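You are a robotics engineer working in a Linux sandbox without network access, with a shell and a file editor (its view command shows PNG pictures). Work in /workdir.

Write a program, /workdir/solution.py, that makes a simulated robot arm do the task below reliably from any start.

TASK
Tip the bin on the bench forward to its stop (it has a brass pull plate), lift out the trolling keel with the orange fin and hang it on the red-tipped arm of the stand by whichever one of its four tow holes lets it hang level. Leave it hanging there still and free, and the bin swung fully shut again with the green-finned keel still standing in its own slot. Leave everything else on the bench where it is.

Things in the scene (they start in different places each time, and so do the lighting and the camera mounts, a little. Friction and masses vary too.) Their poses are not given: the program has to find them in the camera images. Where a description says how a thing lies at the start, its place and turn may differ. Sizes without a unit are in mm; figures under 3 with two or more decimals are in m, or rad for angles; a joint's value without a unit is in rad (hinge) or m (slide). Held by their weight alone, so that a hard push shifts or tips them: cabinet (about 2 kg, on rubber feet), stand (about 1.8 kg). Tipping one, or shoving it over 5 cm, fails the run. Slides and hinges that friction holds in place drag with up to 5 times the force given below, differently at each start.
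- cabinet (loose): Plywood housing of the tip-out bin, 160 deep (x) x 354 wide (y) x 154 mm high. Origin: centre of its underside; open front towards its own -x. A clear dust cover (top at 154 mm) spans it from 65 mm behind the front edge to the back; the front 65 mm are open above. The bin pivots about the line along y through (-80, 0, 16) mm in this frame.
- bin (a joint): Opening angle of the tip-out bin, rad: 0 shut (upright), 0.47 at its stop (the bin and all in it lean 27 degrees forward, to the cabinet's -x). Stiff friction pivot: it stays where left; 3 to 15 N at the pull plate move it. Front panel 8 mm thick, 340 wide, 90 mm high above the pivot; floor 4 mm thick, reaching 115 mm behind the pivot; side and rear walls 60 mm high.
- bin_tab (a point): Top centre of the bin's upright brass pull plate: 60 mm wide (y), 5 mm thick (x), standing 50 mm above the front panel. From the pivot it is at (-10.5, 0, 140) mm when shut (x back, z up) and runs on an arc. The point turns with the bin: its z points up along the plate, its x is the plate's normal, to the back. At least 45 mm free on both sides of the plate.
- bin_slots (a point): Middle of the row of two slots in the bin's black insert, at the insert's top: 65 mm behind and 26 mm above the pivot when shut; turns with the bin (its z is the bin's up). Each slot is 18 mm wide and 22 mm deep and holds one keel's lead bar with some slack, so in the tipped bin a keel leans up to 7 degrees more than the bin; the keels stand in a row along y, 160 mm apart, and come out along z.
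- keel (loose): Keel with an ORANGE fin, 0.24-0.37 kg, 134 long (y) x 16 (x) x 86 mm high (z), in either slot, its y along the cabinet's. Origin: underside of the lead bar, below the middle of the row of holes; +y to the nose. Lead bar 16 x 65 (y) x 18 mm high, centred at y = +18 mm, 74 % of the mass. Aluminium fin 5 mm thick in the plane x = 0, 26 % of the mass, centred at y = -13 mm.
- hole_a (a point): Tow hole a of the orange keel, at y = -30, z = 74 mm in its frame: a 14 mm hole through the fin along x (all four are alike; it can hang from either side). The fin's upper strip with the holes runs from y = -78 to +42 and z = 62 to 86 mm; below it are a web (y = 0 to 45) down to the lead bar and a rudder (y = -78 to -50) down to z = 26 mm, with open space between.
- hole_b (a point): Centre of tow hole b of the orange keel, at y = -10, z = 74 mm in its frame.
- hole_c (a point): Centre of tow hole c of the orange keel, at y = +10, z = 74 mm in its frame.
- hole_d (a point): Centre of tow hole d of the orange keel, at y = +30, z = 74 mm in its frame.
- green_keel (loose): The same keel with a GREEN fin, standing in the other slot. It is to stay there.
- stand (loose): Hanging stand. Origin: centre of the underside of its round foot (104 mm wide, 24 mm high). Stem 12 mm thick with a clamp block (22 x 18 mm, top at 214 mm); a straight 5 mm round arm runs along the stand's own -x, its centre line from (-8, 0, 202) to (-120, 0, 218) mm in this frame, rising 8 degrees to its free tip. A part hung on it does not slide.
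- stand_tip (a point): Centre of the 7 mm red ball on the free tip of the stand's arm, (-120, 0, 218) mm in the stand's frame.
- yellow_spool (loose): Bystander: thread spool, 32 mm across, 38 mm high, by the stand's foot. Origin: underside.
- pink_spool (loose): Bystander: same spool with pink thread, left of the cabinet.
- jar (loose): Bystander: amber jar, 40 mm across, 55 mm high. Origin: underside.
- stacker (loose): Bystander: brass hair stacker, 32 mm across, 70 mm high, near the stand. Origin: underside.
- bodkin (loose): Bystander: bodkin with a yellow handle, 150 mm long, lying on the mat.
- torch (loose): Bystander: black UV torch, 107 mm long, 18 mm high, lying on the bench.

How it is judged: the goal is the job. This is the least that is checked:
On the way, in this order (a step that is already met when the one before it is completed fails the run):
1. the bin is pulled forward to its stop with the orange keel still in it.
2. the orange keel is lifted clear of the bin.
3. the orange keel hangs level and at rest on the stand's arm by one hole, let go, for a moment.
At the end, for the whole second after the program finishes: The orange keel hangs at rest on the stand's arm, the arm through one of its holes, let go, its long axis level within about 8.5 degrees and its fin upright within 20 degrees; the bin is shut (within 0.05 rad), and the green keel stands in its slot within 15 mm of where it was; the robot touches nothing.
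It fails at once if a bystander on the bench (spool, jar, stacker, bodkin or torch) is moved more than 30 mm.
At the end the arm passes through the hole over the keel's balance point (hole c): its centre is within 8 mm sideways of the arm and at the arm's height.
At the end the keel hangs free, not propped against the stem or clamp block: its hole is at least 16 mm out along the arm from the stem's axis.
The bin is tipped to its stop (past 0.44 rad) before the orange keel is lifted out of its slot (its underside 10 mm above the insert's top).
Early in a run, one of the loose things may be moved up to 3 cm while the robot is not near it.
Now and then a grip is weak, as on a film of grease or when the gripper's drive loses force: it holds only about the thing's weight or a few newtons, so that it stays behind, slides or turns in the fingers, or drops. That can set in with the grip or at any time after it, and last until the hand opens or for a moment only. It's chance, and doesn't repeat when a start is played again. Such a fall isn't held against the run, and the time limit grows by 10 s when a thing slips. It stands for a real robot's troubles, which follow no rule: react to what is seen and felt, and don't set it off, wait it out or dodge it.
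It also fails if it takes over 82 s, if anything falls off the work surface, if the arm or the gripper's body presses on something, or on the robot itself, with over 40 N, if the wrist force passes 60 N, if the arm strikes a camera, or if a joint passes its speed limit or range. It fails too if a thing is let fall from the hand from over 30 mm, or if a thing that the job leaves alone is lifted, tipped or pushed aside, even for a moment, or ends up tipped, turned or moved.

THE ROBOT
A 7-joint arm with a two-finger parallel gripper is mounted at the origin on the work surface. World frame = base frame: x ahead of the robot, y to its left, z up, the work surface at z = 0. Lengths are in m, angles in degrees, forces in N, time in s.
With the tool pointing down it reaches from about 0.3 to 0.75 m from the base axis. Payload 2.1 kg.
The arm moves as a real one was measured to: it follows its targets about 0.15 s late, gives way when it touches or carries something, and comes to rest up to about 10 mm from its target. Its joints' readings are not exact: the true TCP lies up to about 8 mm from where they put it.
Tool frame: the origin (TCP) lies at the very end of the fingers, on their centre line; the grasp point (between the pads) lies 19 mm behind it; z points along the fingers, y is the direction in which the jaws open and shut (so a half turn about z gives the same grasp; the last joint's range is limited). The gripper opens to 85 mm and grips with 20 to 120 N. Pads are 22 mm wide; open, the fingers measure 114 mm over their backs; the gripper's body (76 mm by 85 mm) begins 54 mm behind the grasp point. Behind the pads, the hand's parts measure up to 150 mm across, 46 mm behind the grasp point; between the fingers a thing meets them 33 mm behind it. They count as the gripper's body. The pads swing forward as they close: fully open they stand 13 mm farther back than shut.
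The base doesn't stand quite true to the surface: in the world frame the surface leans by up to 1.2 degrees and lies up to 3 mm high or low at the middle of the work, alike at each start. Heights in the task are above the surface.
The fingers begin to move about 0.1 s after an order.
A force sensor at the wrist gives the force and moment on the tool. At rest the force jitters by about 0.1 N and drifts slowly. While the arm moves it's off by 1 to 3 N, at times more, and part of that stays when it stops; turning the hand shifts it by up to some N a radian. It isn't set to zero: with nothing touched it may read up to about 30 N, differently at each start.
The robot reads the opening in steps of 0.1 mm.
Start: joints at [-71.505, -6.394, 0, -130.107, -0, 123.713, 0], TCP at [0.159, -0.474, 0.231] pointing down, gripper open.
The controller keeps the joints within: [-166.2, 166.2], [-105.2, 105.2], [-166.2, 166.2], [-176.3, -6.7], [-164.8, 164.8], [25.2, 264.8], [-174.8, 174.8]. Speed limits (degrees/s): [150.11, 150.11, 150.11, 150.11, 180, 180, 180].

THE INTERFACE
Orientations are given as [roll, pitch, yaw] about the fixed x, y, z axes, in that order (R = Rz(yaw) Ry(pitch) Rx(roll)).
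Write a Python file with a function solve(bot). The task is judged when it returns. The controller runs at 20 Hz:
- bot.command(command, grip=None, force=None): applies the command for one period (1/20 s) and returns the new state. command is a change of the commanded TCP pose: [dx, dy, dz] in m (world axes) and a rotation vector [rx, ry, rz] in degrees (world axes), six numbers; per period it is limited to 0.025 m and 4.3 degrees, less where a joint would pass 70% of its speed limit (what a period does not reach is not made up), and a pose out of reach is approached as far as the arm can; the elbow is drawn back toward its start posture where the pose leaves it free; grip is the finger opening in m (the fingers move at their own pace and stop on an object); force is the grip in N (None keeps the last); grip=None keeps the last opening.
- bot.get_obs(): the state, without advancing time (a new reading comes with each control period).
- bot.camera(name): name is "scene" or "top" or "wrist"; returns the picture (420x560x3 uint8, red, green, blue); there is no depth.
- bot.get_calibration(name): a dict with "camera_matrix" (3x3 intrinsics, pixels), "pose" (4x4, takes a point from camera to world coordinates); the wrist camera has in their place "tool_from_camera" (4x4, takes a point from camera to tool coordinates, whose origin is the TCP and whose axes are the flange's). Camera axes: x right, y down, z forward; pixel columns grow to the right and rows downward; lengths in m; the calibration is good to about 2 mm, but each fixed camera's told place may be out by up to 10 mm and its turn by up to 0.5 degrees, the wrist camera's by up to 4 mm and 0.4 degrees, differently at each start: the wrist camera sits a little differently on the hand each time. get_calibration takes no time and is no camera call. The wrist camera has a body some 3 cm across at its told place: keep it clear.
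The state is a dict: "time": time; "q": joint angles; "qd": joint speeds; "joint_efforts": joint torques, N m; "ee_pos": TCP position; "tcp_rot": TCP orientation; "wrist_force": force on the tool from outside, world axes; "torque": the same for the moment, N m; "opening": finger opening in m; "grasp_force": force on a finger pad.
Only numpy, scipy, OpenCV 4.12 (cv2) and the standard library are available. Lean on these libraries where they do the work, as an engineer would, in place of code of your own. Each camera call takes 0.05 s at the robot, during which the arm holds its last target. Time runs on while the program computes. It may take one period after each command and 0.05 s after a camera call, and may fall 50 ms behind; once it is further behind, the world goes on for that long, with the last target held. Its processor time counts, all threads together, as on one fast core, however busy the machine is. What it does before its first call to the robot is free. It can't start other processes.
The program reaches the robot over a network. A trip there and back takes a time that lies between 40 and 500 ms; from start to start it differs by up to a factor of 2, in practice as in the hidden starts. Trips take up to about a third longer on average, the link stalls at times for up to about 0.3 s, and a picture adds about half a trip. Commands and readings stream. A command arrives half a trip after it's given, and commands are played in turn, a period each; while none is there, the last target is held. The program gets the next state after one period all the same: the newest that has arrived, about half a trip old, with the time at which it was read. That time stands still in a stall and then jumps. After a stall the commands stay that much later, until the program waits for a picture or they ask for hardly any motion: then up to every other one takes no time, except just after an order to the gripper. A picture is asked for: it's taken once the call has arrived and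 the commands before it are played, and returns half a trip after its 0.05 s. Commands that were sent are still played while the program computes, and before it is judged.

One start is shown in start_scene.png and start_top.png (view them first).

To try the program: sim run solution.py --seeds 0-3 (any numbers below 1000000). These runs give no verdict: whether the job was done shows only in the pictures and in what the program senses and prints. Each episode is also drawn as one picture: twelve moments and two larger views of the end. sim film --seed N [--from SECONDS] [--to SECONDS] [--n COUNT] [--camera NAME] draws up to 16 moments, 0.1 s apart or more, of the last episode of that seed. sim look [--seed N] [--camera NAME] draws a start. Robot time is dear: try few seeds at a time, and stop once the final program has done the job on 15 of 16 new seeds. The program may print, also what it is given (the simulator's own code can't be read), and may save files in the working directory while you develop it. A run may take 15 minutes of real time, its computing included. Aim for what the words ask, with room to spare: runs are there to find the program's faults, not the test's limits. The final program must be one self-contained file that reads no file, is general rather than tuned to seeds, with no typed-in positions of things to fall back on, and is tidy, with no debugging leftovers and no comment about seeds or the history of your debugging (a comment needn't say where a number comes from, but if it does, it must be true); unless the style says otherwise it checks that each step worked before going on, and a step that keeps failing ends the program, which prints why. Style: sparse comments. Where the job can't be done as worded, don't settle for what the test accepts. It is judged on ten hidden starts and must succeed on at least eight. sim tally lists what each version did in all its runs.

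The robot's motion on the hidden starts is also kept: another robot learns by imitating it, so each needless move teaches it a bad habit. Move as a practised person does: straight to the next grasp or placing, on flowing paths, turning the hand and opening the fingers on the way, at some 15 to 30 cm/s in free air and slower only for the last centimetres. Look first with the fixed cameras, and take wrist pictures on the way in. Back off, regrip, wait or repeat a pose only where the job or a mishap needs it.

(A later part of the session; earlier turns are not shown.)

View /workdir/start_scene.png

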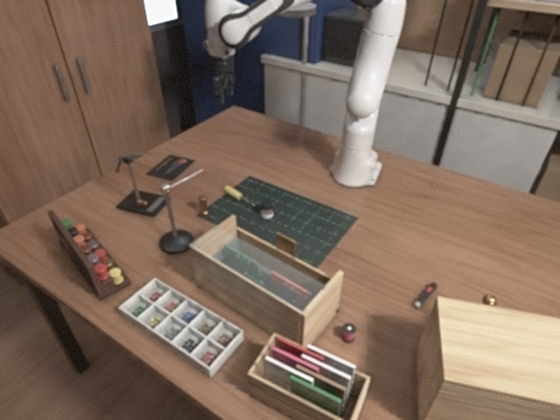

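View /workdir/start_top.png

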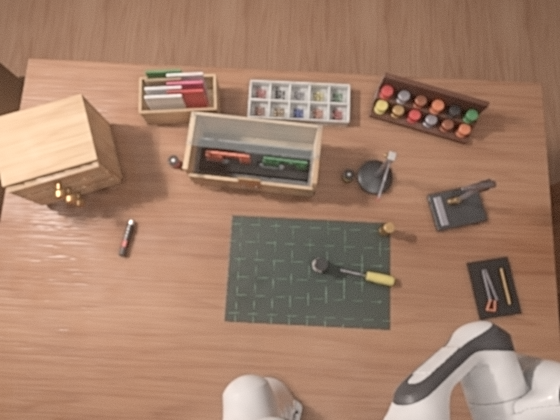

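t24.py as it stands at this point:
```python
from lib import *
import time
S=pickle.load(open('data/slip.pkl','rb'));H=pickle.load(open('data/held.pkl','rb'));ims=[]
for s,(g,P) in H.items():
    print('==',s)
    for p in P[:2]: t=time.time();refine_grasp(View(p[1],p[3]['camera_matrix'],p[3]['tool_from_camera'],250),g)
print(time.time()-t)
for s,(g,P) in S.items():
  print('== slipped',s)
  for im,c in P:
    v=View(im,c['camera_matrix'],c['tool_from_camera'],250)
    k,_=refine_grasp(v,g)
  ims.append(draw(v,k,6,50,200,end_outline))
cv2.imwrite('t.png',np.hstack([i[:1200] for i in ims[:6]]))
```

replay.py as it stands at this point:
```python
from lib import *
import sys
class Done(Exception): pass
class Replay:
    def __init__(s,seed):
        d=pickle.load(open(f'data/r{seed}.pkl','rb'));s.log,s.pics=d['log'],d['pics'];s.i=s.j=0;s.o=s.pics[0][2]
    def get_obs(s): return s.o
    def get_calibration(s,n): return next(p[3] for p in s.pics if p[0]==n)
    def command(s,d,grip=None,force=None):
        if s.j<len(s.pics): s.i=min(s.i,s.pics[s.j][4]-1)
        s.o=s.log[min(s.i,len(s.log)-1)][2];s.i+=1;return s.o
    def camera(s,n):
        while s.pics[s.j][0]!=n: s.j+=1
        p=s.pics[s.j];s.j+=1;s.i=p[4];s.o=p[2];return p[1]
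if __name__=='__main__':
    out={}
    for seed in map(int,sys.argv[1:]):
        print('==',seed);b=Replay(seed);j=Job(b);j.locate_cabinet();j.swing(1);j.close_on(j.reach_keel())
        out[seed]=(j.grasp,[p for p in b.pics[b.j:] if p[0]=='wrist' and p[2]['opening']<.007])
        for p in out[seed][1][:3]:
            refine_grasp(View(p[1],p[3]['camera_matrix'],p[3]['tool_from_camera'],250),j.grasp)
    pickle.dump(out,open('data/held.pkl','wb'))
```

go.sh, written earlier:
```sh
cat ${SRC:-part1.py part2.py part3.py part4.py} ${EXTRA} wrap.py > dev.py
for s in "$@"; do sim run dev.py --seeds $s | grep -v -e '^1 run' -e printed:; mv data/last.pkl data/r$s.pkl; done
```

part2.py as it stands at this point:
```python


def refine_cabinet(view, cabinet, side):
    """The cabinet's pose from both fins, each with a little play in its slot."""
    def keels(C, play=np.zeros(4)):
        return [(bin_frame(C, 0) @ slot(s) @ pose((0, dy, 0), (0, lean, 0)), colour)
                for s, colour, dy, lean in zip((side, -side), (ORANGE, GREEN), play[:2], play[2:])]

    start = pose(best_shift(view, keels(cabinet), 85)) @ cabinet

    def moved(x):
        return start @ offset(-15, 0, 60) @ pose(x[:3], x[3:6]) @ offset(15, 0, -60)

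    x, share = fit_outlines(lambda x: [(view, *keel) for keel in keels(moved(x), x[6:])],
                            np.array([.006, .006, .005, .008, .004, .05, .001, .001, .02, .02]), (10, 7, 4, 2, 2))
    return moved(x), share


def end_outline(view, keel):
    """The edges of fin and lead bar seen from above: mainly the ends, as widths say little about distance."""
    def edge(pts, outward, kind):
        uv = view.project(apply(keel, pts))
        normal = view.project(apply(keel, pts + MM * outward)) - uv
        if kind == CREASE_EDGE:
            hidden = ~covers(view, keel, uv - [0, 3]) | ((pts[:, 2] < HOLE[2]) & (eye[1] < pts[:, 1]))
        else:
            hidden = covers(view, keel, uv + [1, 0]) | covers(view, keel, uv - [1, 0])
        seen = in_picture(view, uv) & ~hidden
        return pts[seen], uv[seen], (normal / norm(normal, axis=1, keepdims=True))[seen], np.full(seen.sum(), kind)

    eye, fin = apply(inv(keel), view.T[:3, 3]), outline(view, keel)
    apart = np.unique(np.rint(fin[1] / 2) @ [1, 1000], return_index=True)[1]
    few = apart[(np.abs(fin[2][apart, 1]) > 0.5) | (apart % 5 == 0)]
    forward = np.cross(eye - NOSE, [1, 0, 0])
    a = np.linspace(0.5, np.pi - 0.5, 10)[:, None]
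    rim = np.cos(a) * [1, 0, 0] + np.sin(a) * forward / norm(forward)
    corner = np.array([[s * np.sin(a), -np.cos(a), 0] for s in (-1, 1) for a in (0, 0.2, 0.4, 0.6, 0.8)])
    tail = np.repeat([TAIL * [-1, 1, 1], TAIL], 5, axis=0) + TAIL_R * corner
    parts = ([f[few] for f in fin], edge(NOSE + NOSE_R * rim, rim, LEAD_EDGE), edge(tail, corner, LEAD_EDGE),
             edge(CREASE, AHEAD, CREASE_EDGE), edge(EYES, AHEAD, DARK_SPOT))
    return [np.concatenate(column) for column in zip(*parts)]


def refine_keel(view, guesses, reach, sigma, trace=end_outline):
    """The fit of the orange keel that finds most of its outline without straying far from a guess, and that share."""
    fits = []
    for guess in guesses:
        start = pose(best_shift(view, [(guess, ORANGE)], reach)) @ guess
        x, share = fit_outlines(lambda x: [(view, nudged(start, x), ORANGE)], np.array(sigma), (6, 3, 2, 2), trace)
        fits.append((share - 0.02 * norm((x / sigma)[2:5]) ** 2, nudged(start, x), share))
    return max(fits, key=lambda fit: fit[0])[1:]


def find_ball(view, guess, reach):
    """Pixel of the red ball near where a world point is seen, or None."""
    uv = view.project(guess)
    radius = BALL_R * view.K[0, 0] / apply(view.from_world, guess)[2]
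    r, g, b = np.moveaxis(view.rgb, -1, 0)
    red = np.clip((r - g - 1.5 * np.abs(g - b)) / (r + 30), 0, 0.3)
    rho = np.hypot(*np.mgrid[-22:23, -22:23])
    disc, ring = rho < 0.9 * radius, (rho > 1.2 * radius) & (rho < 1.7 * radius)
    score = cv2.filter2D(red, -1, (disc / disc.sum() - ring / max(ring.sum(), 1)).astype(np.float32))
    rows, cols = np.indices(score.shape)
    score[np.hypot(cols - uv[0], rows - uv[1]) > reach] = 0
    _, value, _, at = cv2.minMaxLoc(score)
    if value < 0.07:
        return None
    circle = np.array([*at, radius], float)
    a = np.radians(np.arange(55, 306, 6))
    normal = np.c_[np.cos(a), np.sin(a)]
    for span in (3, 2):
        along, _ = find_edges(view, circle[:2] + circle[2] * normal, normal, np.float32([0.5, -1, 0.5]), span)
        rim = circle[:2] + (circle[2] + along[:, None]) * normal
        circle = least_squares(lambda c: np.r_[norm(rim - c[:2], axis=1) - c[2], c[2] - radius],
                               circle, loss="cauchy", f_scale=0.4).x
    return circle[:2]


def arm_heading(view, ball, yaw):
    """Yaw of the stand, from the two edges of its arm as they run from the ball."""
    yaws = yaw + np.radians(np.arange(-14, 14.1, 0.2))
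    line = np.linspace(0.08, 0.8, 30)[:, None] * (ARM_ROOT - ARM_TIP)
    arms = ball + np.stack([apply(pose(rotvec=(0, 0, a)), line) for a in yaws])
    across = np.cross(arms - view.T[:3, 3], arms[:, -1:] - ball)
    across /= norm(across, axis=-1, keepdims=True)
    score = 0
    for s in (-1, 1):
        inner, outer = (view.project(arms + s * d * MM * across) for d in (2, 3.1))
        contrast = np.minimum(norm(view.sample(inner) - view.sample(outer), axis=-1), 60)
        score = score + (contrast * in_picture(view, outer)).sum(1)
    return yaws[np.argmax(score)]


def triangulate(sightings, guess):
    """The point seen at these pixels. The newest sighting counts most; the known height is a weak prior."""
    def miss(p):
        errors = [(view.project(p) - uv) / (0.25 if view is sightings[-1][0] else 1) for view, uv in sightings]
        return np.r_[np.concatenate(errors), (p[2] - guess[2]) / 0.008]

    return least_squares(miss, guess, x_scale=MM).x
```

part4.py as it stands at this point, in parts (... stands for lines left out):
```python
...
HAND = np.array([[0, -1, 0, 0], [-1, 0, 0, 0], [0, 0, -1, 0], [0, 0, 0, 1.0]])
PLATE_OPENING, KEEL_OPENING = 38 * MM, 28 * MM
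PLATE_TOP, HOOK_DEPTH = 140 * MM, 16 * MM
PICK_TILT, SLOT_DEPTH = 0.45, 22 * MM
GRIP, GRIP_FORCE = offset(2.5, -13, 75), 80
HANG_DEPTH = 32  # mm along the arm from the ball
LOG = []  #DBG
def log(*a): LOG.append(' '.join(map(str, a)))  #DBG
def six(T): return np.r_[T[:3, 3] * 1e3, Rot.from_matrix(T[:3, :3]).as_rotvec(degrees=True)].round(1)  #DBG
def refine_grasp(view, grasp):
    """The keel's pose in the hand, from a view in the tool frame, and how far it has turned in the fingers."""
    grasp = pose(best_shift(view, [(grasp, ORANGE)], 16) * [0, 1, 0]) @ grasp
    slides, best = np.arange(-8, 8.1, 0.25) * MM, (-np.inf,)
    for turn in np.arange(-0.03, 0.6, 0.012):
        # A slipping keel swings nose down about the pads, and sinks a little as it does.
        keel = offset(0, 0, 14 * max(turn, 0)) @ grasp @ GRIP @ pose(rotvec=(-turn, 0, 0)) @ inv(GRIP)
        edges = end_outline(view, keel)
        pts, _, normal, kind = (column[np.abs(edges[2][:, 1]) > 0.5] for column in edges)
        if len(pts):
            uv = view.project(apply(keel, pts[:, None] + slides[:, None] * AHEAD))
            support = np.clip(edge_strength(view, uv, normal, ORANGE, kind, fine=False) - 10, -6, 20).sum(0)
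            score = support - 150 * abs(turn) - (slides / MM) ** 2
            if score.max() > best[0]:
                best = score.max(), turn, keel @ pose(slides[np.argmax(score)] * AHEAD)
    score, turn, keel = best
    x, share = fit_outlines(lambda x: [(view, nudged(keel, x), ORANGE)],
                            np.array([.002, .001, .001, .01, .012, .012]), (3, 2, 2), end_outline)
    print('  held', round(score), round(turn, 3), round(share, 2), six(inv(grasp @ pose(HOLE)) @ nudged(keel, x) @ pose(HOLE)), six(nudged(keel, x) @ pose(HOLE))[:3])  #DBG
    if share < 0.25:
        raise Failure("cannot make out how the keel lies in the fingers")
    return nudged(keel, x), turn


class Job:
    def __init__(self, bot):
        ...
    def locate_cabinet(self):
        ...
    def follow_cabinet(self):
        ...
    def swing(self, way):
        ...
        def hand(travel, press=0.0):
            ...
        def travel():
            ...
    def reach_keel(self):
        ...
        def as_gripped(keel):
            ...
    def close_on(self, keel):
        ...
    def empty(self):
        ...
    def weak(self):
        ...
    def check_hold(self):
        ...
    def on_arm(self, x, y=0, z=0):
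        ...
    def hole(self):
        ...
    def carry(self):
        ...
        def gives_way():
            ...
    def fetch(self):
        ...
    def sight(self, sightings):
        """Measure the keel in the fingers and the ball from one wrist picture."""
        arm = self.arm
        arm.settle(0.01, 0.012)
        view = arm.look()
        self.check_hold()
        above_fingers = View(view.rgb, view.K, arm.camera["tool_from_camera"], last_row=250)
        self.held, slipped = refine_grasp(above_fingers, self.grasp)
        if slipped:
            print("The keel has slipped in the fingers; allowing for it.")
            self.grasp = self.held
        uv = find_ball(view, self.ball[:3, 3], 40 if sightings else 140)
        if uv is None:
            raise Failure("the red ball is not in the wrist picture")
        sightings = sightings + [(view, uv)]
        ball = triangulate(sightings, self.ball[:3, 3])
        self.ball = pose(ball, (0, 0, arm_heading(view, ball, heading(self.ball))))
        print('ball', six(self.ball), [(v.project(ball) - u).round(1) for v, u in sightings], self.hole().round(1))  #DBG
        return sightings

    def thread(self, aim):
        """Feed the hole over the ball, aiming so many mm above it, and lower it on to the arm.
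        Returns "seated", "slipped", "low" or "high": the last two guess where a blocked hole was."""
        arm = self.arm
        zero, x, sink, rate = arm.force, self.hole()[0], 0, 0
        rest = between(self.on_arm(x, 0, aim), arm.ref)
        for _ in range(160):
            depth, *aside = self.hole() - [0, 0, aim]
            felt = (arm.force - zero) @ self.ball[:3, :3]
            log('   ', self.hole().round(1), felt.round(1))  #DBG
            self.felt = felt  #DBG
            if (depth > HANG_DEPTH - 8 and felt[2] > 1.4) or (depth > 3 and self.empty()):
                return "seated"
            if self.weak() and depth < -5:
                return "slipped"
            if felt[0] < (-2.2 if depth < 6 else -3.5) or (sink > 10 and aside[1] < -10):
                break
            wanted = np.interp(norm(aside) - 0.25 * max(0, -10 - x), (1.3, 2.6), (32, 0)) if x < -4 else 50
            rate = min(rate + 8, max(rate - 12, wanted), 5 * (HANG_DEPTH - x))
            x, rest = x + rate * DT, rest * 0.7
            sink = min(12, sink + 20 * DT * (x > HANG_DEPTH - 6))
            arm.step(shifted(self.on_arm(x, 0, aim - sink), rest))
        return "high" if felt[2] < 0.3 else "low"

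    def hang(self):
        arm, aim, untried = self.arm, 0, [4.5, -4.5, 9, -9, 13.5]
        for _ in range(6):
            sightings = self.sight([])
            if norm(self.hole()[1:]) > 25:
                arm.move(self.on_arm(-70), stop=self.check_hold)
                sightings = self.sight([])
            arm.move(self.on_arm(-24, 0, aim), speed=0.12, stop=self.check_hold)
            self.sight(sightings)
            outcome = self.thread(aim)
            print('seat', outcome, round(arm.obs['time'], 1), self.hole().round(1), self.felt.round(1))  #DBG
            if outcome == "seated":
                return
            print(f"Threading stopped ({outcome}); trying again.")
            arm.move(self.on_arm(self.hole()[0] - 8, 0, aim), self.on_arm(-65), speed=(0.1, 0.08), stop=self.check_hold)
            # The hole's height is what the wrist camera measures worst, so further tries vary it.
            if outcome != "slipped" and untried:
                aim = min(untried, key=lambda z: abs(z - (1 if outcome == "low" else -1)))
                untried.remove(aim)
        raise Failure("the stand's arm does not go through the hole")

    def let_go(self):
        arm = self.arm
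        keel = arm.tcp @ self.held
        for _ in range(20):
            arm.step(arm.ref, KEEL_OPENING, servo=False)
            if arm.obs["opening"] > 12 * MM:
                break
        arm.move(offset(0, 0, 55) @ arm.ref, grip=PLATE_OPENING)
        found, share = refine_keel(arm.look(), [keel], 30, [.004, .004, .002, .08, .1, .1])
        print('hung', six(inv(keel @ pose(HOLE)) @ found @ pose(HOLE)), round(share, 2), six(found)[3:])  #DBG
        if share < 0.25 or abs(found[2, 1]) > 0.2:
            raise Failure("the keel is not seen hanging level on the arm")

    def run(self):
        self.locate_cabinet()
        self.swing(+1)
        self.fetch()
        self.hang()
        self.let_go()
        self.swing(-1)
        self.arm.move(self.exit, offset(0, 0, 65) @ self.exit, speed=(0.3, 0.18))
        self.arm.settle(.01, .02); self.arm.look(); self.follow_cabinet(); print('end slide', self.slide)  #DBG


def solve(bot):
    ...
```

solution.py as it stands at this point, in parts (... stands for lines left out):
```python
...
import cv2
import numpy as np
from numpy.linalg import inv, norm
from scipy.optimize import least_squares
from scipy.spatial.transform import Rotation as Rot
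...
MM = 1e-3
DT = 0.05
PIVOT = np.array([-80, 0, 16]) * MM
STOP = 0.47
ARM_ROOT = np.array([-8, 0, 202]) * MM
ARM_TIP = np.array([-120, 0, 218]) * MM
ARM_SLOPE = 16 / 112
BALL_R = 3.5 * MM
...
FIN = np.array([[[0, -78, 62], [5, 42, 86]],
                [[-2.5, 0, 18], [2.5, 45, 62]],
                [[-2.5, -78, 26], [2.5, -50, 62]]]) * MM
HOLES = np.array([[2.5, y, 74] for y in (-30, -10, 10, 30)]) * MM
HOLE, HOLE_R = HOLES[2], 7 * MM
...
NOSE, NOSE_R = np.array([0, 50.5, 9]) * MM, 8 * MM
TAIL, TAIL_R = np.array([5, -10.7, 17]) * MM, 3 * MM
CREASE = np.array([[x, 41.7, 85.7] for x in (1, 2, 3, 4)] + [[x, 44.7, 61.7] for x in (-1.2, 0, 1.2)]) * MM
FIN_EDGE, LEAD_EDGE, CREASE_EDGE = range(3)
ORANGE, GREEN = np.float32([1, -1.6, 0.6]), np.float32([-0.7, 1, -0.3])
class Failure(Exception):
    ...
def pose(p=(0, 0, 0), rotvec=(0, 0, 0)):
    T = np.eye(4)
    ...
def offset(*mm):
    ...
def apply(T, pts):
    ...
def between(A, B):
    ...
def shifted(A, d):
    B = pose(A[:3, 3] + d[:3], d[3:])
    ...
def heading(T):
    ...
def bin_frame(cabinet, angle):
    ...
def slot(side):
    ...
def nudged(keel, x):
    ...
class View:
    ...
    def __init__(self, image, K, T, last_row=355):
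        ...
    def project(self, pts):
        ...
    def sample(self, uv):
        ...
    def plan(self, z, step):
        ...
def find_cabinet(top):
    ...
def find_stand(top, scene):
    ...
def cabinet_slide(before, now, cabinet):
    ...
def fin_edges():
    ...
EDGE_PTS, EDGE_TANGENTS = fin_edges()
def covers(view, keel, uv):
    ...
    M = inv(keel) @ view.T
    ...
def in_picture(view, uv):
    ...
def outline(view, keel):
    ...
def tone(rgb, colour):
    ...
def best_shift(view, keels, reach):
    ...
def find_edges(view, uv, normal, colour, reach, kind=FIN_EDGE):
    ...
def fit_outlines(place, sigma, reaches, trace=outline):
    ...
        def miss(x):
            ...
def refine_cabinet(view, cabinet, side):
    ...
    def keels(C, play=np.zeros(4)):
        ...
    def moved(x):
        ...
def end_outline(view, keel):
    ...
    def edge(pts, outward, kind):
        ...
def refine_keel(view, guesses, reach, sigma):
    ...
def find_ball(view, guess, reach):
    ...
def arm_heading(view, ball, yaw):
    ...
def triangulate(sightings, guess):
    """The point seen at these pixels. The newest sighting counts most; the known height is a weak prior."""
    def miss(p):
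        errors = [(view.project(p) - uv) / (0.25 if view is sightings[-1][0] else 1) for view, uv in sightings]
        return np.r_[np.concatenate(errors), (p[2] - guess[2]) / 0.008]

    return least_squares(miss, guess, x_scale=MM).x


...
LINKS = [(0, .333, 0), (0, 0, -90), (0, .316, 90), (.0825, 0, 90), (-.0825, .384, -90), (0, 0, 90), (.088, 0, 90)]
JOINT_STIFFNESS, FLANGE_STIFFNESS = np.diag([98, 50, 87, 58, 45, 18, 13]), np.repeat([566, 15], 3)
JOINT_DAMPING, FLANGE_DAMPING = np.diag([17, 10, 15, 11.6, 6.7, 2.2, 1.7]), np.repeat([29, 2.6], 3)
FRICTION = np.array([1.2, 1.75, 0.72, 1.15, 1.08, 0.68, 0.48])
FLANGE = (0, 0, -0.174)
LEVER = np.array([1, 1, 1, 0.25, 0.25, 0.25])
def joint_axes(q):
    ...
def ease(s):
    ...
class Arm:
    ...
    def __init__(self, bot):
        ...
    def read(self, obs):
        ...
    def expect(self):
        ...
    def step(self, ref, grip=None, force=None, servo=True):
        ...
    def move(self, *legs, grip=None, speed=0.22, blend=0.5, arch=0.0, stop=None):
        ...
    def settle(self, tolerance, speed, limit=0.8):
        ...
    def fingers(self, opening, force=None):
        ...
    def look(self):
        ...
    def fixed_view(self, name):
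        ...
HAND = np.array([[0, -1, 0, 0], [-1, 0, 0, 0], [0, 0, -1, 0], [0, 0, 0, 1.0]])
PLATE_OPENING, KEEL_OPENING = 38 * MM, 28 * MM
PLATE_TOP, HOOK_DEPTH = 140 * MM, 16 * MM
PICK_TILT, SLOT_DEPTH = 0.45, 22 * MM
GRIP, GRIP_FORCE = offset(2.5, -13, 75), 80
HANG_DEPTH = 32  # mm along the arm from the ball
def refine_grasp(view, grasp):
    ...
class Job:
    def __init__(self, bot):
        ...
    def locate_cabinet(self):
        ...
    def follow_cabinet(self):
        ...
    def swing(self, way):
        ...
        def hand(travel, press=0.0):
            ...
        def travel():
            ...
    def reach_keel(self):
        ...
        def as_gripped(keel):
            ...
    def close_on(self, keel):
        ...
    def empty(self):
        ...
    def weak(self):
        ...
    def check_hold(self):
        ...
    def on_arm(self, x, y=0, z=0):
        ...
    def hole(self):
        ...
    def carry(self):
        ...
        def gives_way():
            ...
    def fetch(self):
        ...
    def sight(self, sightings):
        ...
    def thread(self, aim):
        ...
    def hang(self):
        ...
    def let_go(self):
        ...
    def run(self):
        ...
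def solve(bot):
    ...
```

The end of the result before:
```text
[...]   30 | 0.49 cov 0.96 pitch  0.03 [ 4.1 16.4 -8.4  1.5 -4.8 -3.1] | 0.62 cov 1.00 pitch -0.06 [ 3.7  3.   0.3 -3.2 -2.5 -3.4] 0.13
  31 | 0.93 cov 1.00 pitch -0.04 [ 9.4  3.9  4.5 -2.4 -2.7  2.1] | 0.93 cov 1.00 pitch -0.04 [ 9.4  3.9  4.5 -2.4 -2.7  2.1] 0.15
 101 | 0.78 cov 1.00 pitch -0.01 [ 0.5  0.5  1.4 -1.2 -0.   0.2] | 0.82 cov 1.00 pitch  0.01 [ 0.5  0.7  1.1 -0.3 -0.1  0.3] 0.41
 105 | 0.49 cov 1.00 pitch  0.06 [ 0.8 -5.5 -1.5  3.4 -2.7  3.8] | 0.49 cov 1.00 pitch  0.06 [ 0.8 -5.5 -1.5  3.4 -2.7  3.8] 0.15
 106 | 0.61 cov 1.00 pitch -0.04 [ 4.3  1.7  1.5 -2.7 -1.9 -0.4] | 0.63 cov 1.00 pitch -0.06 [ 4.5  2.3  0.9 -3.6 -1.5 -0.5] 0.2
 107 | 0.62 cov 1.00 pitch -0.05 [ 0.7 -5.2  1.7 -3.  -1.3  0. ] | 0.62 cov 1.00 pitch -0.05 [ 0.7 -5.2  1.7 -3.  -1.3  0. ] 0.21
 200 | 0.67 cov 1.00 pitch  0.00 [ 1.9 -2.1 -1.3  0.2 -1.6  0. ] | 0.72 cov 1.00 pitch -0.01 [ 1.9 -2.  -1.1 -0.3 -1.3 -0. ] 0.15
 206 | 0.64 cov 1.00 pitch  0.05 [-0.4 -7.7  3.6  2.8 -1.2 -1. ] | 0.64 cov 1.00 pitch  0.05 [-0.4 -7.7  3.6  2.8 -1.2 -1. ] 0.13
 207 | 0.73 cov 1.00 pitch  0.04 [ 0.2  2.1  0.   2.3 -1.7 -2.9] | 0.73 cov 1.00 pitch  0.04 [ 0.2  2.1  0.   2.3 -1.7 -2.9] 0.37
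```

```bash
cd /workdir && python3 - <<'E'
def edit(f):
    global p,name
    if name: open(name,'w').write(p)
    name=f
    if f: p=open(f).read()
name=None
def r(a,b):
    global p
    assert a in p,a
    p=p.replace(a,b)
def span(a,b,new):
    global p
    p=p[:p.index(a)]+new+p[p.index(b):]
edit('part2.py')
r("def end_outline(view, keel):","def end_outline(view, keel, eyes=False):")
span("    parts = ([f[few]","    return [np.concatenate(column)","""    parts = [[f[few] for f in fin], edge(NOSE + NOSE_R * rim, rim, LEAD_EDGE), edge(tail, corner, LEAD_EDGE),
             edge(CREASE, AHEAD, CREASE_EDGE)]
    if eyes:
        parts.append(edge(EYES, AHEAD, DARK_SPOT))
""")
edit('part4.py')
r("np.arange(-0.03, 0.6, 0.012)","np.arange(-0.048, 0.6, 0.012)")
r("edges = end_outline(view, keel)","edges = end_outline(view, keel, eyes=True)")
r("""    x, share = fit_outlines(lambda x: [(view, nudged(keel, x), ORANGE)],
                            np.array([.002, .001, .001, .01, .012, .012]), (3, 2, 2), end_outline)
""","""    x, share = fit_outlines(lambda x: [(view, nudged(keel, x), ORANGE)], np.array([.002, .001, .001, .01, .012, .012]),
                            (3, 2, 2), lambda view, keel: end_outline(view, keel, eyes=True))
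""")
r("    score, turn, keel = best\n","    _, turn, keel = best\n");r("round(score), round(turn","round(best[0]), round(turn")
r("if share < 0.25:\n        raise Failure(\"cannot","if share < 0.2:\n        raise Failure(\"cannot")
span("        self.held, slipped = refine_grasp","        uv = find_ball(view","""        self.held, turn = refine_grasp(above_fingers, self.grasp)
        if turn > 0.05 and not sightings:
            print(f"The keel has turned {np.degrees(turn):.0f} degrees in the fingers; allowing for it.")
""")
r("aiming so many mm above it","aiming (y, z) mm off it")
r("self.on_arm(x, 0, aim), arm.ref","self.on_arm(x, *aim), arm.ref")
r("self.hole() - [0, 0, aim]","self.hole() - [0, *aim]")
r("self.on_arm(x, 0, aim - sink)","self.on_arm(x, aim[0], aim[1] - sink)")
r("""        arm, aim, untried = self.arm, 0, [4.5, -4.5, 9, -9, 13.5]
        for _ in range(6):""","""        arm, aim = self.arm, (0, 0)
        # The hole's height is what the wrist camera measures worst, so further tries vary that most.
        untried = [(0, 4.5), (0, -4.5), (0, 9), (4.5, 2), (-4.5, 2), (0, -9), (0, 13.5)]
        for _ in range(8):""")
r("self.on_arm(-24, 0, aim)","self.on_arm(-24, *aim)");r("self.hole()[0] - 8, 0, aim)","self.hole()[0] - 8, *aim)")
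span("            # The hole's height is what the wrist camera measures worst, so further tries vary it.",'        raise Failure("the stand\'s arm does not',"""            if outcome != "slipped" and untried:
                aim = untried.pop(1 if outcome == "high" and aim == (0, 0) else 0)
""")
span("        found, share = refine_keel(arm.look(), [keel], 30","    def run(self)","""        guesses = [nudged(keel, np.array([0, 0, 0, 0, 0, yaw])) for yaw in (-0.15, 0, 0.15)]
        ridge = np.array([[(2.5, y, 86) for y in range(-40, 40, 3)]]) * MM
        for _ in range(4):
            view = arm.look()
            found, _ = refine_keel(view, guesses, 40, [.004, .004, .002, .08, .1, .1], outline)
            seen = np.mean(tone(view.sample(view.project(apply(found, ridge))), ORANGE) > 35)
            print('hung', six(inv(keel @ pose(HOLE)) @ found @ pose(HOLE)), round(seen, 2), six(found)[3:])  #DBG
            if seen > 0.8 and abs(found[2, 1]) < 0.2:
                return
        raise Failure("the keel is not seen hanging level on the arm")

""")
edit(None)
E
python3 t24.py | tail -11; python3 replay.py 2>/dev/null; bash go.sh 208 209 210 211 212 213 | grep -v -e peaks -e drawn -e '  at ' -e '  stand' -e grasp
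```

```text
== slipped 200
  held 308 0.132 0.72 [-0.5 -2.8 -4.7 -7.9  0.1  0.1] [-19.6   2.   -5.2]
== slipped 207
  held 140 -0.0 0.61 [-0.2 -1.  -0.2  0.1  0.   0.1] [-21.    2.4  -6. ]
== slipped 21
  held 299 0.084 0.68 [-0.1  1.2 -3.2 -4.5 -0.3  0.1] [-21.7  -0.5 -16.5]
  held 394 0.072 0.73 [-0.3  1.  -3.5 -4.4 -0.3  0. ] [-21.7  -0.4 -16.2]
  held 422 0.072 0.81 [-0.1  1.2 -2.9 -4.6 -0.4  0.1] [-21.7  -0.6 -16.9]
== slipped 22
  held 423 0.12 0.62 [-0.2 -0.2 -4.8 -7.1 -0.   0.2] [-24.3  -0.9  -8.4]
  held 469 0.12 0.68 [-0.3 -0.2 -4.7 -7.1  0.  -0. ] [-24.3  -0.8  -8.6]
seed 208: ran (26.47 s, 0.48 s of it while the program computed)
    cab [652.7  68.    7.1  -0.1  -0.2   2.3] -1 [ 5.7  2.2  7.1 -0.1 -0.1 -0.7] 0.67
    swung 0.058 0.542 run 12.4 13.1 slide -0.0005 False 7.7
    keel [-4.5  0.8  4.5  0.1 -1.2 -0.4] 0.87 roll -0.26
      held 318 -0.012 0.78 [ 0.3  0.3  0.4  0.7  0.2 -0.1] [-22.7  -2.6  -6.3]
    ball [ 452.  -317.7  225.1    0.     0.     3.3] [array([ 0., -0.])] [-71.3   7.5   4. ]
      held 321 -0.012 0.77 [ 0.3  0.2  0.4  0.7  0.2 -0.3] [-22.7  -2.6  -6.3]
    ball [ 453.4 -317.7  221.9    0.     0.     3.5] [array([ 0.1, -0.4]), array([-0.,  0.])] [-25.3   1.6   4.2]
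    seat seated 18.6 [30.7  0.6 -1.7] [-0.2  0.6  3.8]
    hung [ 2.4  0.3 -0.2  0.5 -1.8  1.4] 1.0 [ 0.3 -1.8  4.9]
    swung -0.058 0.404 run 4.4 7.1 slide -0.0005 True 23.8
    end slide -0.002
    Done: the keel hangs on the stand and the bin is shut.
seed 209: ran (26.72 s, 0.49 s of it while the program computed)
    cab [600.6 139.9   7.9  -0.3  -0.1 -11.8] -1 [-6.9 18.3  7.9 -0.3 -0.2  0.2] 0.71
    swung 0.036 0.523 run 11.5 11.6 slide 0.0 False 7.7
    keel [-1.1  2.7 -1.   0.7 -1.8 -0. ] 0.96 roll 0.22
      held 417 -0.0 0.75 [-0.  -0.1 -0.1 -0.   0.2 -0.2] [-21.2   0.4 -16.8]
    ball [ 448.8 -235.6  225.9    0.     0.     3.3] [array([0., 0.])] [-69.6   0.6   6.1]
      held 415 -0.0 0.69 [ 0.  -0.  -0.1 -0.   0.2 -0.1] [-21.2   0.3 -16.8]
    ball [ 449.5 -236.1  223.9    0.     0.     2.9] [array([-0.2, -1.3]), array([0. , 0.1])] [-24.2   0.7   0.9]
    seat seated 18.6 [31.2  0.  -4.2] [-0.7  1.2  3.8]
    hung [ 2.2  0.3  4.1 -0.2 -3.3  0.7] 1.0 [-0.  -3.2  3.6]
    swung -0.036 0.445 run 4.6 6.8 slide 0.0 True 24.0
    end slide 0.0
    Done: the keel hangs on the stand and the bin is shut.
seed 210: ran (26.23 s, 0.4 s of it while the program computed)
    cab [581.3  78.9   4.2  -0.2  -0.2   4. ] -1 [-2.1 16.8  4.2 -0.2 -0.2  1. ] 0.67
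    swung 0.051 0.53 run 12.3 14.2 slide -0.001 False 7.7
    keel [-3.   1.6  1.2  0.6 -1.3  0.2] 0.81 roll -0.34
      held 193 -0.036 0.68 [0.3 0.2 1.3 1.6 0.5 0.6] [-23.4  -2.9  -7.1]
    ball [ 438.  -333.2  222.2    0.     0.    -1.3] [array([ 0., -0.])] [-68.7  -5.1   6.1]
      held 225 -0.024 0.86 [0.2 0.3 0.9 1.1 0.1 0.3] [-23.3  -2.8  -6.7]
    ball [ 439.8 -333.3  218.1    0.     0.     2.3] [array([0.3, 0.7]), array([-0., -0.])] [-27.    4.8   4.5]
    seat seated 18.5 [28.8  1.2 -0.9] [0.2 0.2 2.1]
    hung [ 3.1  0.   0.2 -7.8 -0.9  3. ] 1.0 [-7.8 -1.2  5.1]
    swung -0.051 0.415 run 4.0 7.7 slide -0.001 True 23.6
    end slide -0.002
    Done: the keel hangs on the stand and the bin is shut.
seed 211: ran (28.77 s, 0.52 s of it while the program computed)
    cab [558.8 136.    4.1  -0.4  -0.2   4.3] 1 [ 4.9  7.1  4.1 -0.4 -0.2 -1.7] 0.66
    swung 0.033 0.513 run 11.6 12.2 slide -0.001 False 7.7
    keel [-1.5  5.9  2.   0.2 -2.1 -0.2] 0.62 roll 0.22
    The grip did not hold; gripping again.
      held 463 -0.012 0.76 [-0.2 -0.2 -0.1  0.3  0.  -0.1] [-20.7  -0.2 -19.4]
    ball [ 422.3 -278.8  222.1    0.     0.     1.5] [array([-0.,  0.])] [-79.9  -5.2   0.5]
      held 387 -0.012 0.64 [-0.2 -0.4 -0.1  0.5 -0.2  0.2] [-20.5  -0.1 -19.3]
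    ball [ 422.3 -278.3  221.4    0.     0.     2.1] [array([-0.3, -2.1]), array([0. , 0.1])] [-23.4   0.8  -0.5]
    seat seated 20.8 [31.  -0.1 -4.4] [-1.1  2.3  5.5]
    hung [ 1.9 -0.1  3.1 -0.9 -3.2  1.4] 1.0 [-0.7 -3.1  3.7]
    swung -0.033 0.436 run 4.5 7.4 slide -0.001 True 26.1
    end slide -0.002
    Done: the keel hangs on the stand and the bin is shut.
seed 212: ran (27.17 s, 0.47 s of it while the program computed)
    cab [579.4 172.6   4.3  -0.4  -0.2   8.7] -1 [-5.6 -1.3  4.3 -0.5 -0.1 -0.3] 0.59
    swung 0.023 0.502 run 11.6 12.7 slide -0.001 False 7.6
    keel [-1.9  4.5  0.7 -0.4 -1.8 -0.2] 0.71 roll 0.33
      held 390 -0.012 0.7 [ 0.   0.1  0.1  0.6  0.1 -0.1] [-20.    1.7 -20.1]
    ball [ 427.  -247.7  222.3    0.     0.    -7. ] [array([-0., -0.])] [-74.4  14.2   4.4]
      held 436 -0.0 0.75 [ 0.   0.3 -0.   0.4  0.1 -0.1] [-20.2   1.7 -20.1]
    ball [ 426.2 -245.3  223.7    0.     0.    -6.2] [array([ 0.1, -2.1]), array([-0. ,  0.1])] [-21.1  -2.2  -1.9]
    seat seated 19.0 [33.7  0.5 -6.3] [0.4 0.3 3.2]
    hung [ 2.1 -1.4  1.6 -0.9 -3.7 -3.3] 1.0 [-1.  -3.5 -9.5]
    swung -0.023 0.443 run 4.9 7.5 slide -0.001 True 24.5
    end slide -0.0025
    Done: the keel hangs on the stand and the bin is shut.
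seed 213: ran (27.22 s, 0.49 s of it while the program computed)
    cab [663.4 194.2  10.7   0.1  -0.2  -2.6] 1 [ 5.4 -6.3 10.7  0.1 -0.2 -2.6] 0.68
    swung 0.046 0.54 run 11.6 12.4 slide 0.0 False 8.0
    keel [-4.9  5.2  1.6 -0.1 -1.6  0.3] 0.69 roll 0.03
      held 412 -0.024 0.86 [-0.  -0.5  0.2  1.1  0.2 -0.4] [-22.7  -1.  -13.1]
    ball [ 492.8 -242.5  228.7    0.     0.   -11. ] [array([-0.,  0.])] [-81.3  15.2   4.8]
      held 427 -0.024 0.75 [-0.1 -0.4  0.   1.   0.2 -0.4] [-22.8  -1.  -12.9]
    ball [ 495.4 -244.5  223.2    0.     0.   -11. ] [array([ 0.4, -2.2]), array([-0. ,  0.1])] [-25.8   1.8   3.3]
    seat seated 19.0 [30.7  0.5 -3. ] [0.  0.5 2.9]
    hung [ 2.4  0.5 -0.7  0.3 -3.6  3.7] 1.0 [-0.1 -3.5 -7.3]
    swung -0.046 0.428 run 4.4 7.1 slide 0.0 True 24.6
    end slide -0.001
    Done: the keel hangs on the stand and the bin is shut.
```

```bash
cd /workdir && sed -i 's|(p\[2\] - guess\[2\]) / 0.008\]|(p[2] - guess[2]) / 0.0016]|; s/The newest sighting counts most; the known height is a weak prior./The newest sighting counts most; the expected height counts too./' part2.py && cat part1.py part2.py part3.py part4.py | grep -v '#DBG' > solution.py; grep -n -A8 "^def triangulate" solution.py; awk 'length>125{print FNR": "length}' solution.py; sim run solution.py --seeds 300-307 | grep -v -e printed:; sim tally | tail -1
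```

```text
401:def triangulate(sightings, guess):
402-    """The point seen at these pixels. The newest sighting counts most; the expected height counts too."""
403-    def miss(p):
404-        errors = [(view.project(p) - uv) / (0.25 if view is sightings[-1][0] else 1) for view, uv in sightings]
405-        return np.r_[np.concatenate(errors), (p[2] - guess[2]) / 0.0016]
406-
407-    return least_squares(miss, guess, x_scale=MM).x
408-
409-
seed 300: ran (26.25 s, 0.42 s of it while the program computed)
  peaks (forces smoothed over 0.04 s; joint_speed as a share of its limit): {'wrist_N': 17.64, 'joint_speed': 0.38}
    Done: the keel hangs on the stand and the bin is shut.
seed 301: ran (26.42 s, 0.5 s of it while the program computed)
  peaks (forces smoothed over 0.04 s; joint_speed as a share of its limit): {'wrist_N': 17.17, 'joint_speed': 0.43}
    Done: the keel hangs on the stand and the bin is shut.
seed 302: ran (27.73 s, 0.46 s of it while the program computed)
  peaks (forces smoothed over 0.04 s; joint_speed as a share of its limit): {'wrist_N': 18.1, 'joint_speed': 0.37}
    Done: the keel hangs on the stand and the bin is shut.
seed 303: ran (25.68 s, 0.48 s of it while the program computed)
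  peaks (forces smoothed over 0.04 s; joint_speed as a share of its limit): {'wrist_N': 18.3, 'joint_speed': 0.38}
    Done: the keel hangs on the stand and the bin is shut.
seed 304: ran (26.68 s, 0.51 s of it while the program computed)
  peaks (forces smoothed over 0.04 s; joint_speed as a share of its limit): {'wrist_N': 18.6, 'joint_speed': 0.45}
    Done: the keel hangs on the stand and the bin is shut.
seed 305: ran (26.62 s, 0.49 s of it while the program computed)
  peaks (forces smoothed over 0.04 s; joint_speed as a share of its limit): {'wrist_N': 17.39, 'joint_speed': 0.4}
    Done: the keel hangs on the stand and the bin is shut.
seed 306: ran (26.47 s, 0.42 s of it while the program computed)
  peaks (forces smoothed over 0.04 s; joint_speed as a share of its limit): {'wrist_N': 18.12, 'joint_speed': 0.52}
    Done: the keel hangs on the stand and the bin is shut.
seed 307: ran (26.3 s, 0.5 s of it while the program computed)
  peaks (forces smoothed over 0.04 s; joint_speed as a share of its limit): {'wrist_N': 18.64, 'joint_speed': 0.43}
    Done: the keel hangs on the stand and the bin is shut.
seed 300 drawn, picture: /workdir/pics/film_93_300.png
seed 301 drawn, picture: /workdir/pics/film_93_301.png
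seed 302 drawn, picture: /workdir/pics/film_93_302.png
seed 303 drawn, picture: /workdir/pics/film_93_303.png
seed 304 drawn, picture: /workdir/pics/film_93_304.png
seed 305 drawn, picture: /workdir/pics/film_93_305.png
seed 306 drawn, picture: /workdir/pics/film_93_306.png
seed 307 drawn, picture: /workdir/pics/film_93_307.png
8 run
version 25, solution.py as it stands: 8 runs, on seeds 300-307; peak wrist force 19 N, highest fall 0 mm, largest shift of a thing to be left alone 5 mm
```

```bash
cd /workdir && sim run solution.py --seeds 308-315 | grep -v -e printed:; sim tally | tail -1
```

```text
seed 308: ran (25.77 s, 0.47 s of it while the program computed)
  peaks (forces smoothed over 0.04 s; joint_speed as a share of its limit): {'wrist_N': 17.96, 'joint_speed': 0.5}
    Done: the keel hangs on the stand and the bin is shut.
seed 309: ran (26.22 s, 0.47 s of it while the program computed)
  peaks (forces smoothed over 0.04 s; joint_speed as a share of its limit): {'wrist_N': 17.96, 'joint_speed': 0.49}
    Done: the keel hangs on the stand and the bin is shut.
seed 310: ran (28.74 s, 0.47 s of it while the program computed)
  peaks (forces smoothed over 0.04 s; joint_speed as a share of its limit): {'wrist_N': 18.71, 'joint_speed': 0.47}
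    The grip did not hold; gripping again.
    Done: the keel hangs on the stand and the bin is shut.
seed 311: ran (26.19 s, 0.37 s of it while the program computed)
  peaks (forces smoothed over 0.04 s; joint_speed as a share of its limit): {'wrist_N': 17.64, 'joint_speed': 0.41}
    Done: the keel hangs on the stand and the bin is shut.
seed 312: ran (26.33 s, 0.35 s of it while the program computed)
  peaks (forces smoothed over 0.04 s; joint_speed as a share of its limit): {'wrist_N': 17.85, 'joint_speed': 0.43}
    Done: the keel hangs on the stand and the bin is shut.
seed 313: ran (25.92 s, 0.47 s of it while the program computed)
  peaks (forces smoothed over 0.04 s; joint_speed as a share of its limit): {'wrist_N': 17.92, 'joint_speed': 0.41}
    Done: the keel hangs on the stand and the bin is shut.
seed 314: ran (27.11 s, 0.42 s of it while the program computed)
  peaks (forces smoothed over 0.04 s; joint_speed as a share of its limit): {'wrist_N': 17.09, 'joint_speed': 0.33}
    Done: the keel hangs on the stand and the bin is shut.
seed 315: ran (27.34 s, 0.36 s of it while the program computed)
  peaks (forces smoothed over 0.04 s; joint_speed as a share of its limit): {'wrist_N': 17.18, 'joint_speed': 0.34}
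    Done: the keel hangs on the stand and the bin is shut.
seed 308 drawn, picture: /workdir/pics/film_101_308.png
seed 309 drawn, picture: /workdir/pics/film_101_309.png
seed 310 drawn, picture: /workdir/pics/film_101_310.png
seed 311 drawn, picture: /workdir/pics/film_101_311.png
seed 312 drawn, picture: /workdir/pics/film_101_312.png
seed 313 drawn, picture: /workdir/pics/film_101_313.png
seed 314 drawn, picture: /workdir/pics/film_101_314.png
seed 315 drawn, picture: /workdir/pics/film_101_315.png
8 run
version 25, solution.py as it stands: 16 runs, on seeds 300-315; peak wrist force 19 N, highest fall 0 mm, largest shift of a thing to be left alone 5 mm
```

```bash
cd /workdir && python3 - <<'E'
import cv2,numpy as np,glob
o=[]
for s in range(300,316):
    im=cv2.imread(glob.glob(f'pics/film_*_{s}.png')[0])
    top=cv2.resize(im[675+120:675+310,600+120:600+500],None,fx=1.5,fy=1.5,interpolation=cv2.INTER_CUBIC)
    w=cv2.resize(im[675:,170:470],(190,285));t=np.hstack([w,top]);cv2.putText(t,str(s),(5,22),0,.7,(255,255,255),2);o.append(t)
for k in(0,1): cv2.imwrite(f'end{k}.png',np.vstack([np.hstack(o[i:i+2]) for i in range(8*k,8*k+8,2)]))
E
python3 -m py_compile solution.py && grep -n -i -E 'seed|DBG|pickle|open\(' solution.py; grep -n '#' solution.py | grep -v -- '-----'; grep -n -E 'SLOT_DEPTH|HOLES|trace' solution.py | wc -l
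```

View /workdir/end0.png

View /workdir/end1.png

```text
19:# The fin as boxes: strip, web, rudder. In the pictures the strip stands 2.5 mm off the web's plane.
26:# The lead bar's round nose, tail corner and dark eyes, and the creases at the fin's nose.
262:    # A thin line in the background has no contrast over a wider span.
412:# The arm's modified DH parameters (a, d, alpha), and its impedance and friction as fitted to logged motion.
529:# A hand pointing down a thing's -z, its jaws along the thing's x, its camera on the +y side.
535:HANG_DEPTH = 32  # mm along the arm from the ball
543:        # A slipping keel swings nose down about the pads, and sinks a little as it does.
569:        self.exit = None  # where the finger comes free of the plate
570:        self.touch = 0  # the angle at which the finger found the shut bin's plate
623:            # Leaning on the plate keeps the cabinet from sliding.
634:            # A stiff pivot hides the stop, as the cabinet gives way first: then the travel since the touch tells.
652:        # Rolling the hand in the fin's plane keeps the wrist from lining up with the forearm.
788:        # The hole's height is what the wrist camera measures worst, so further tries vary that most.
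10
```

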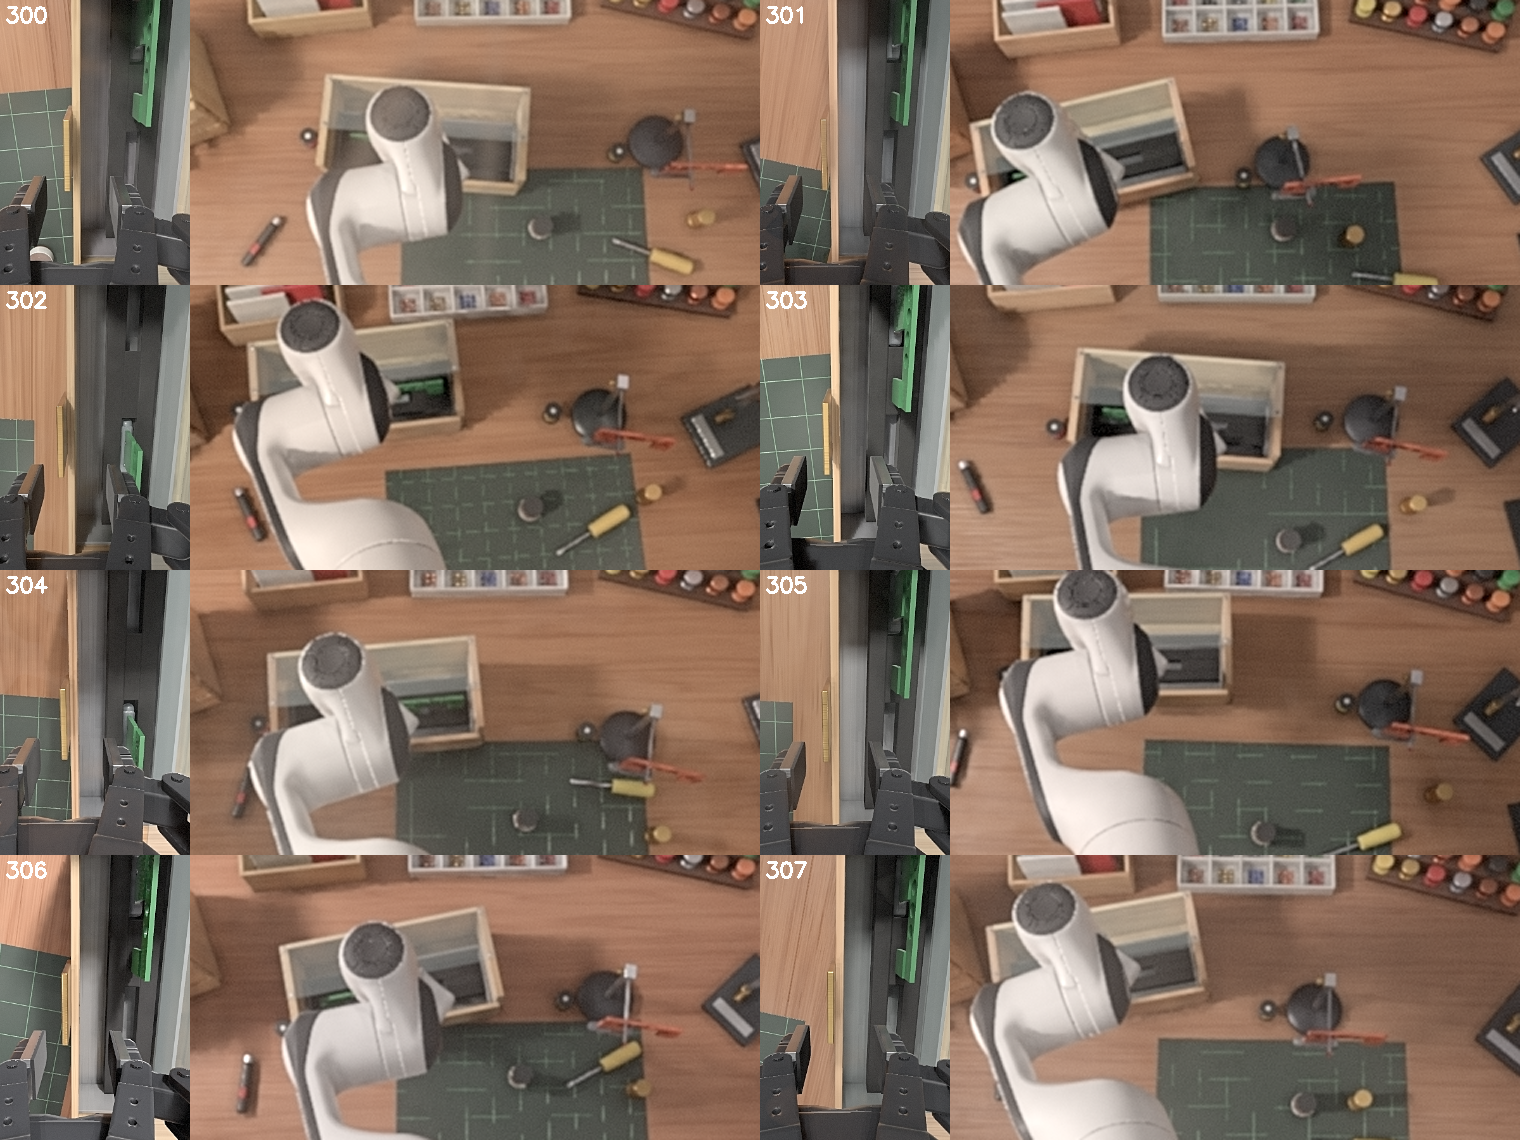

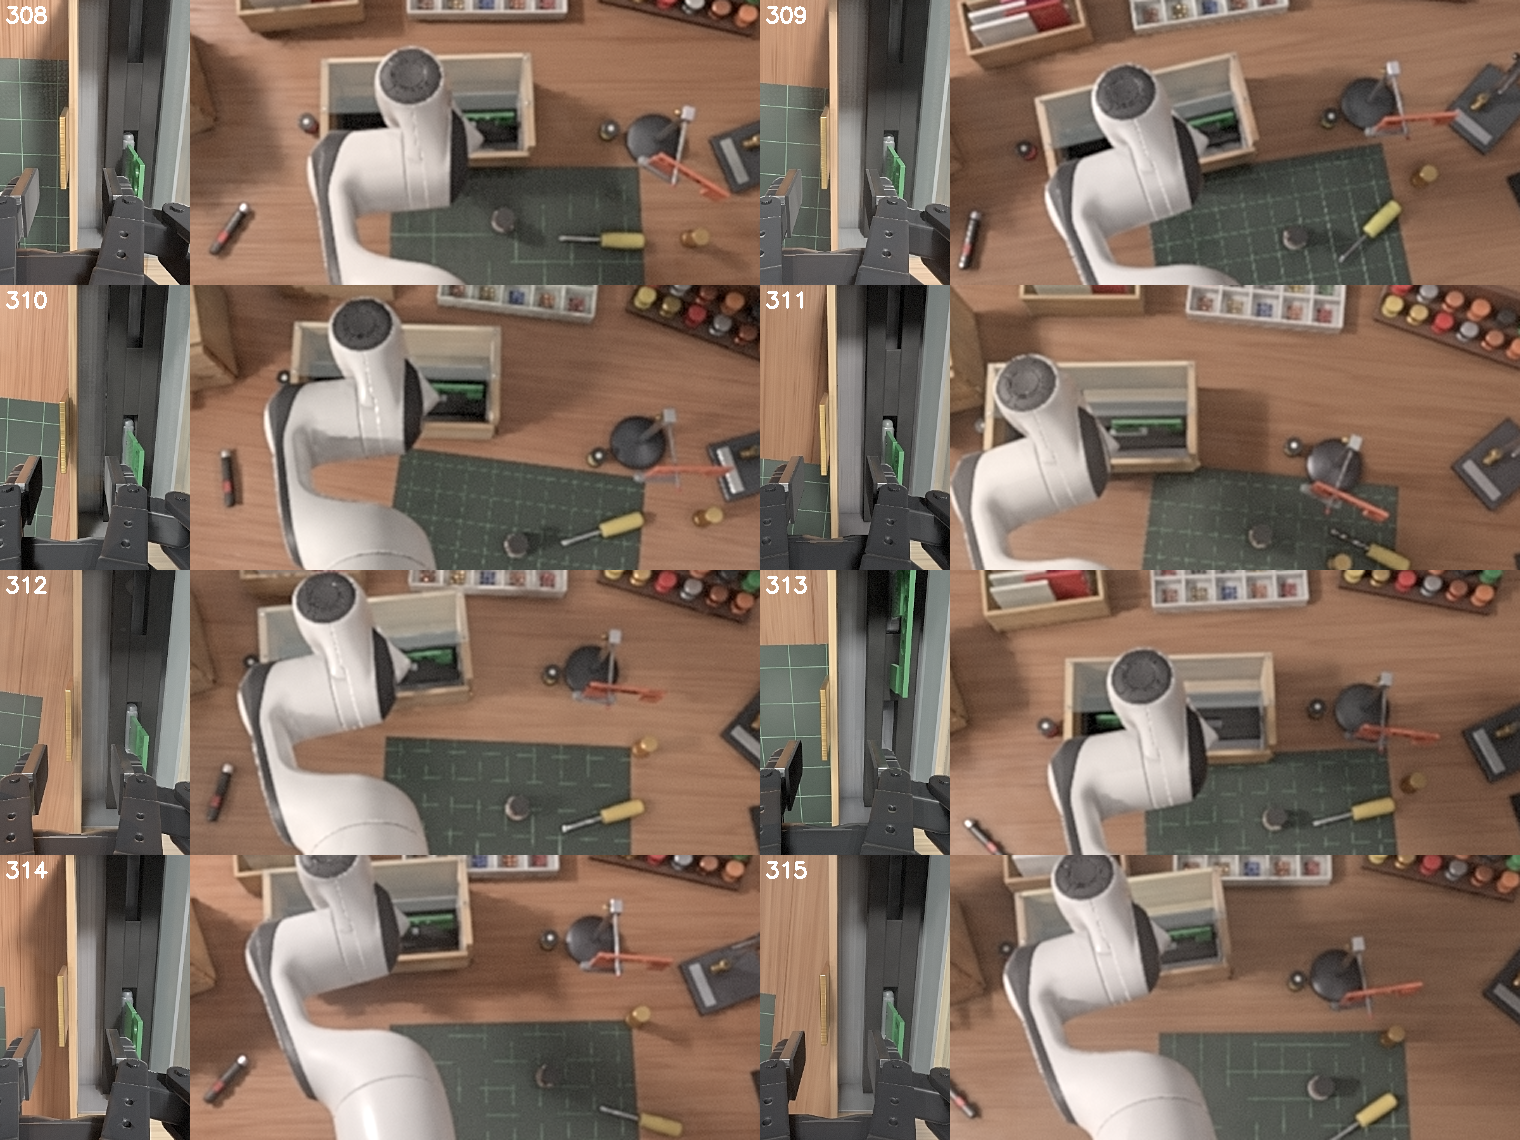

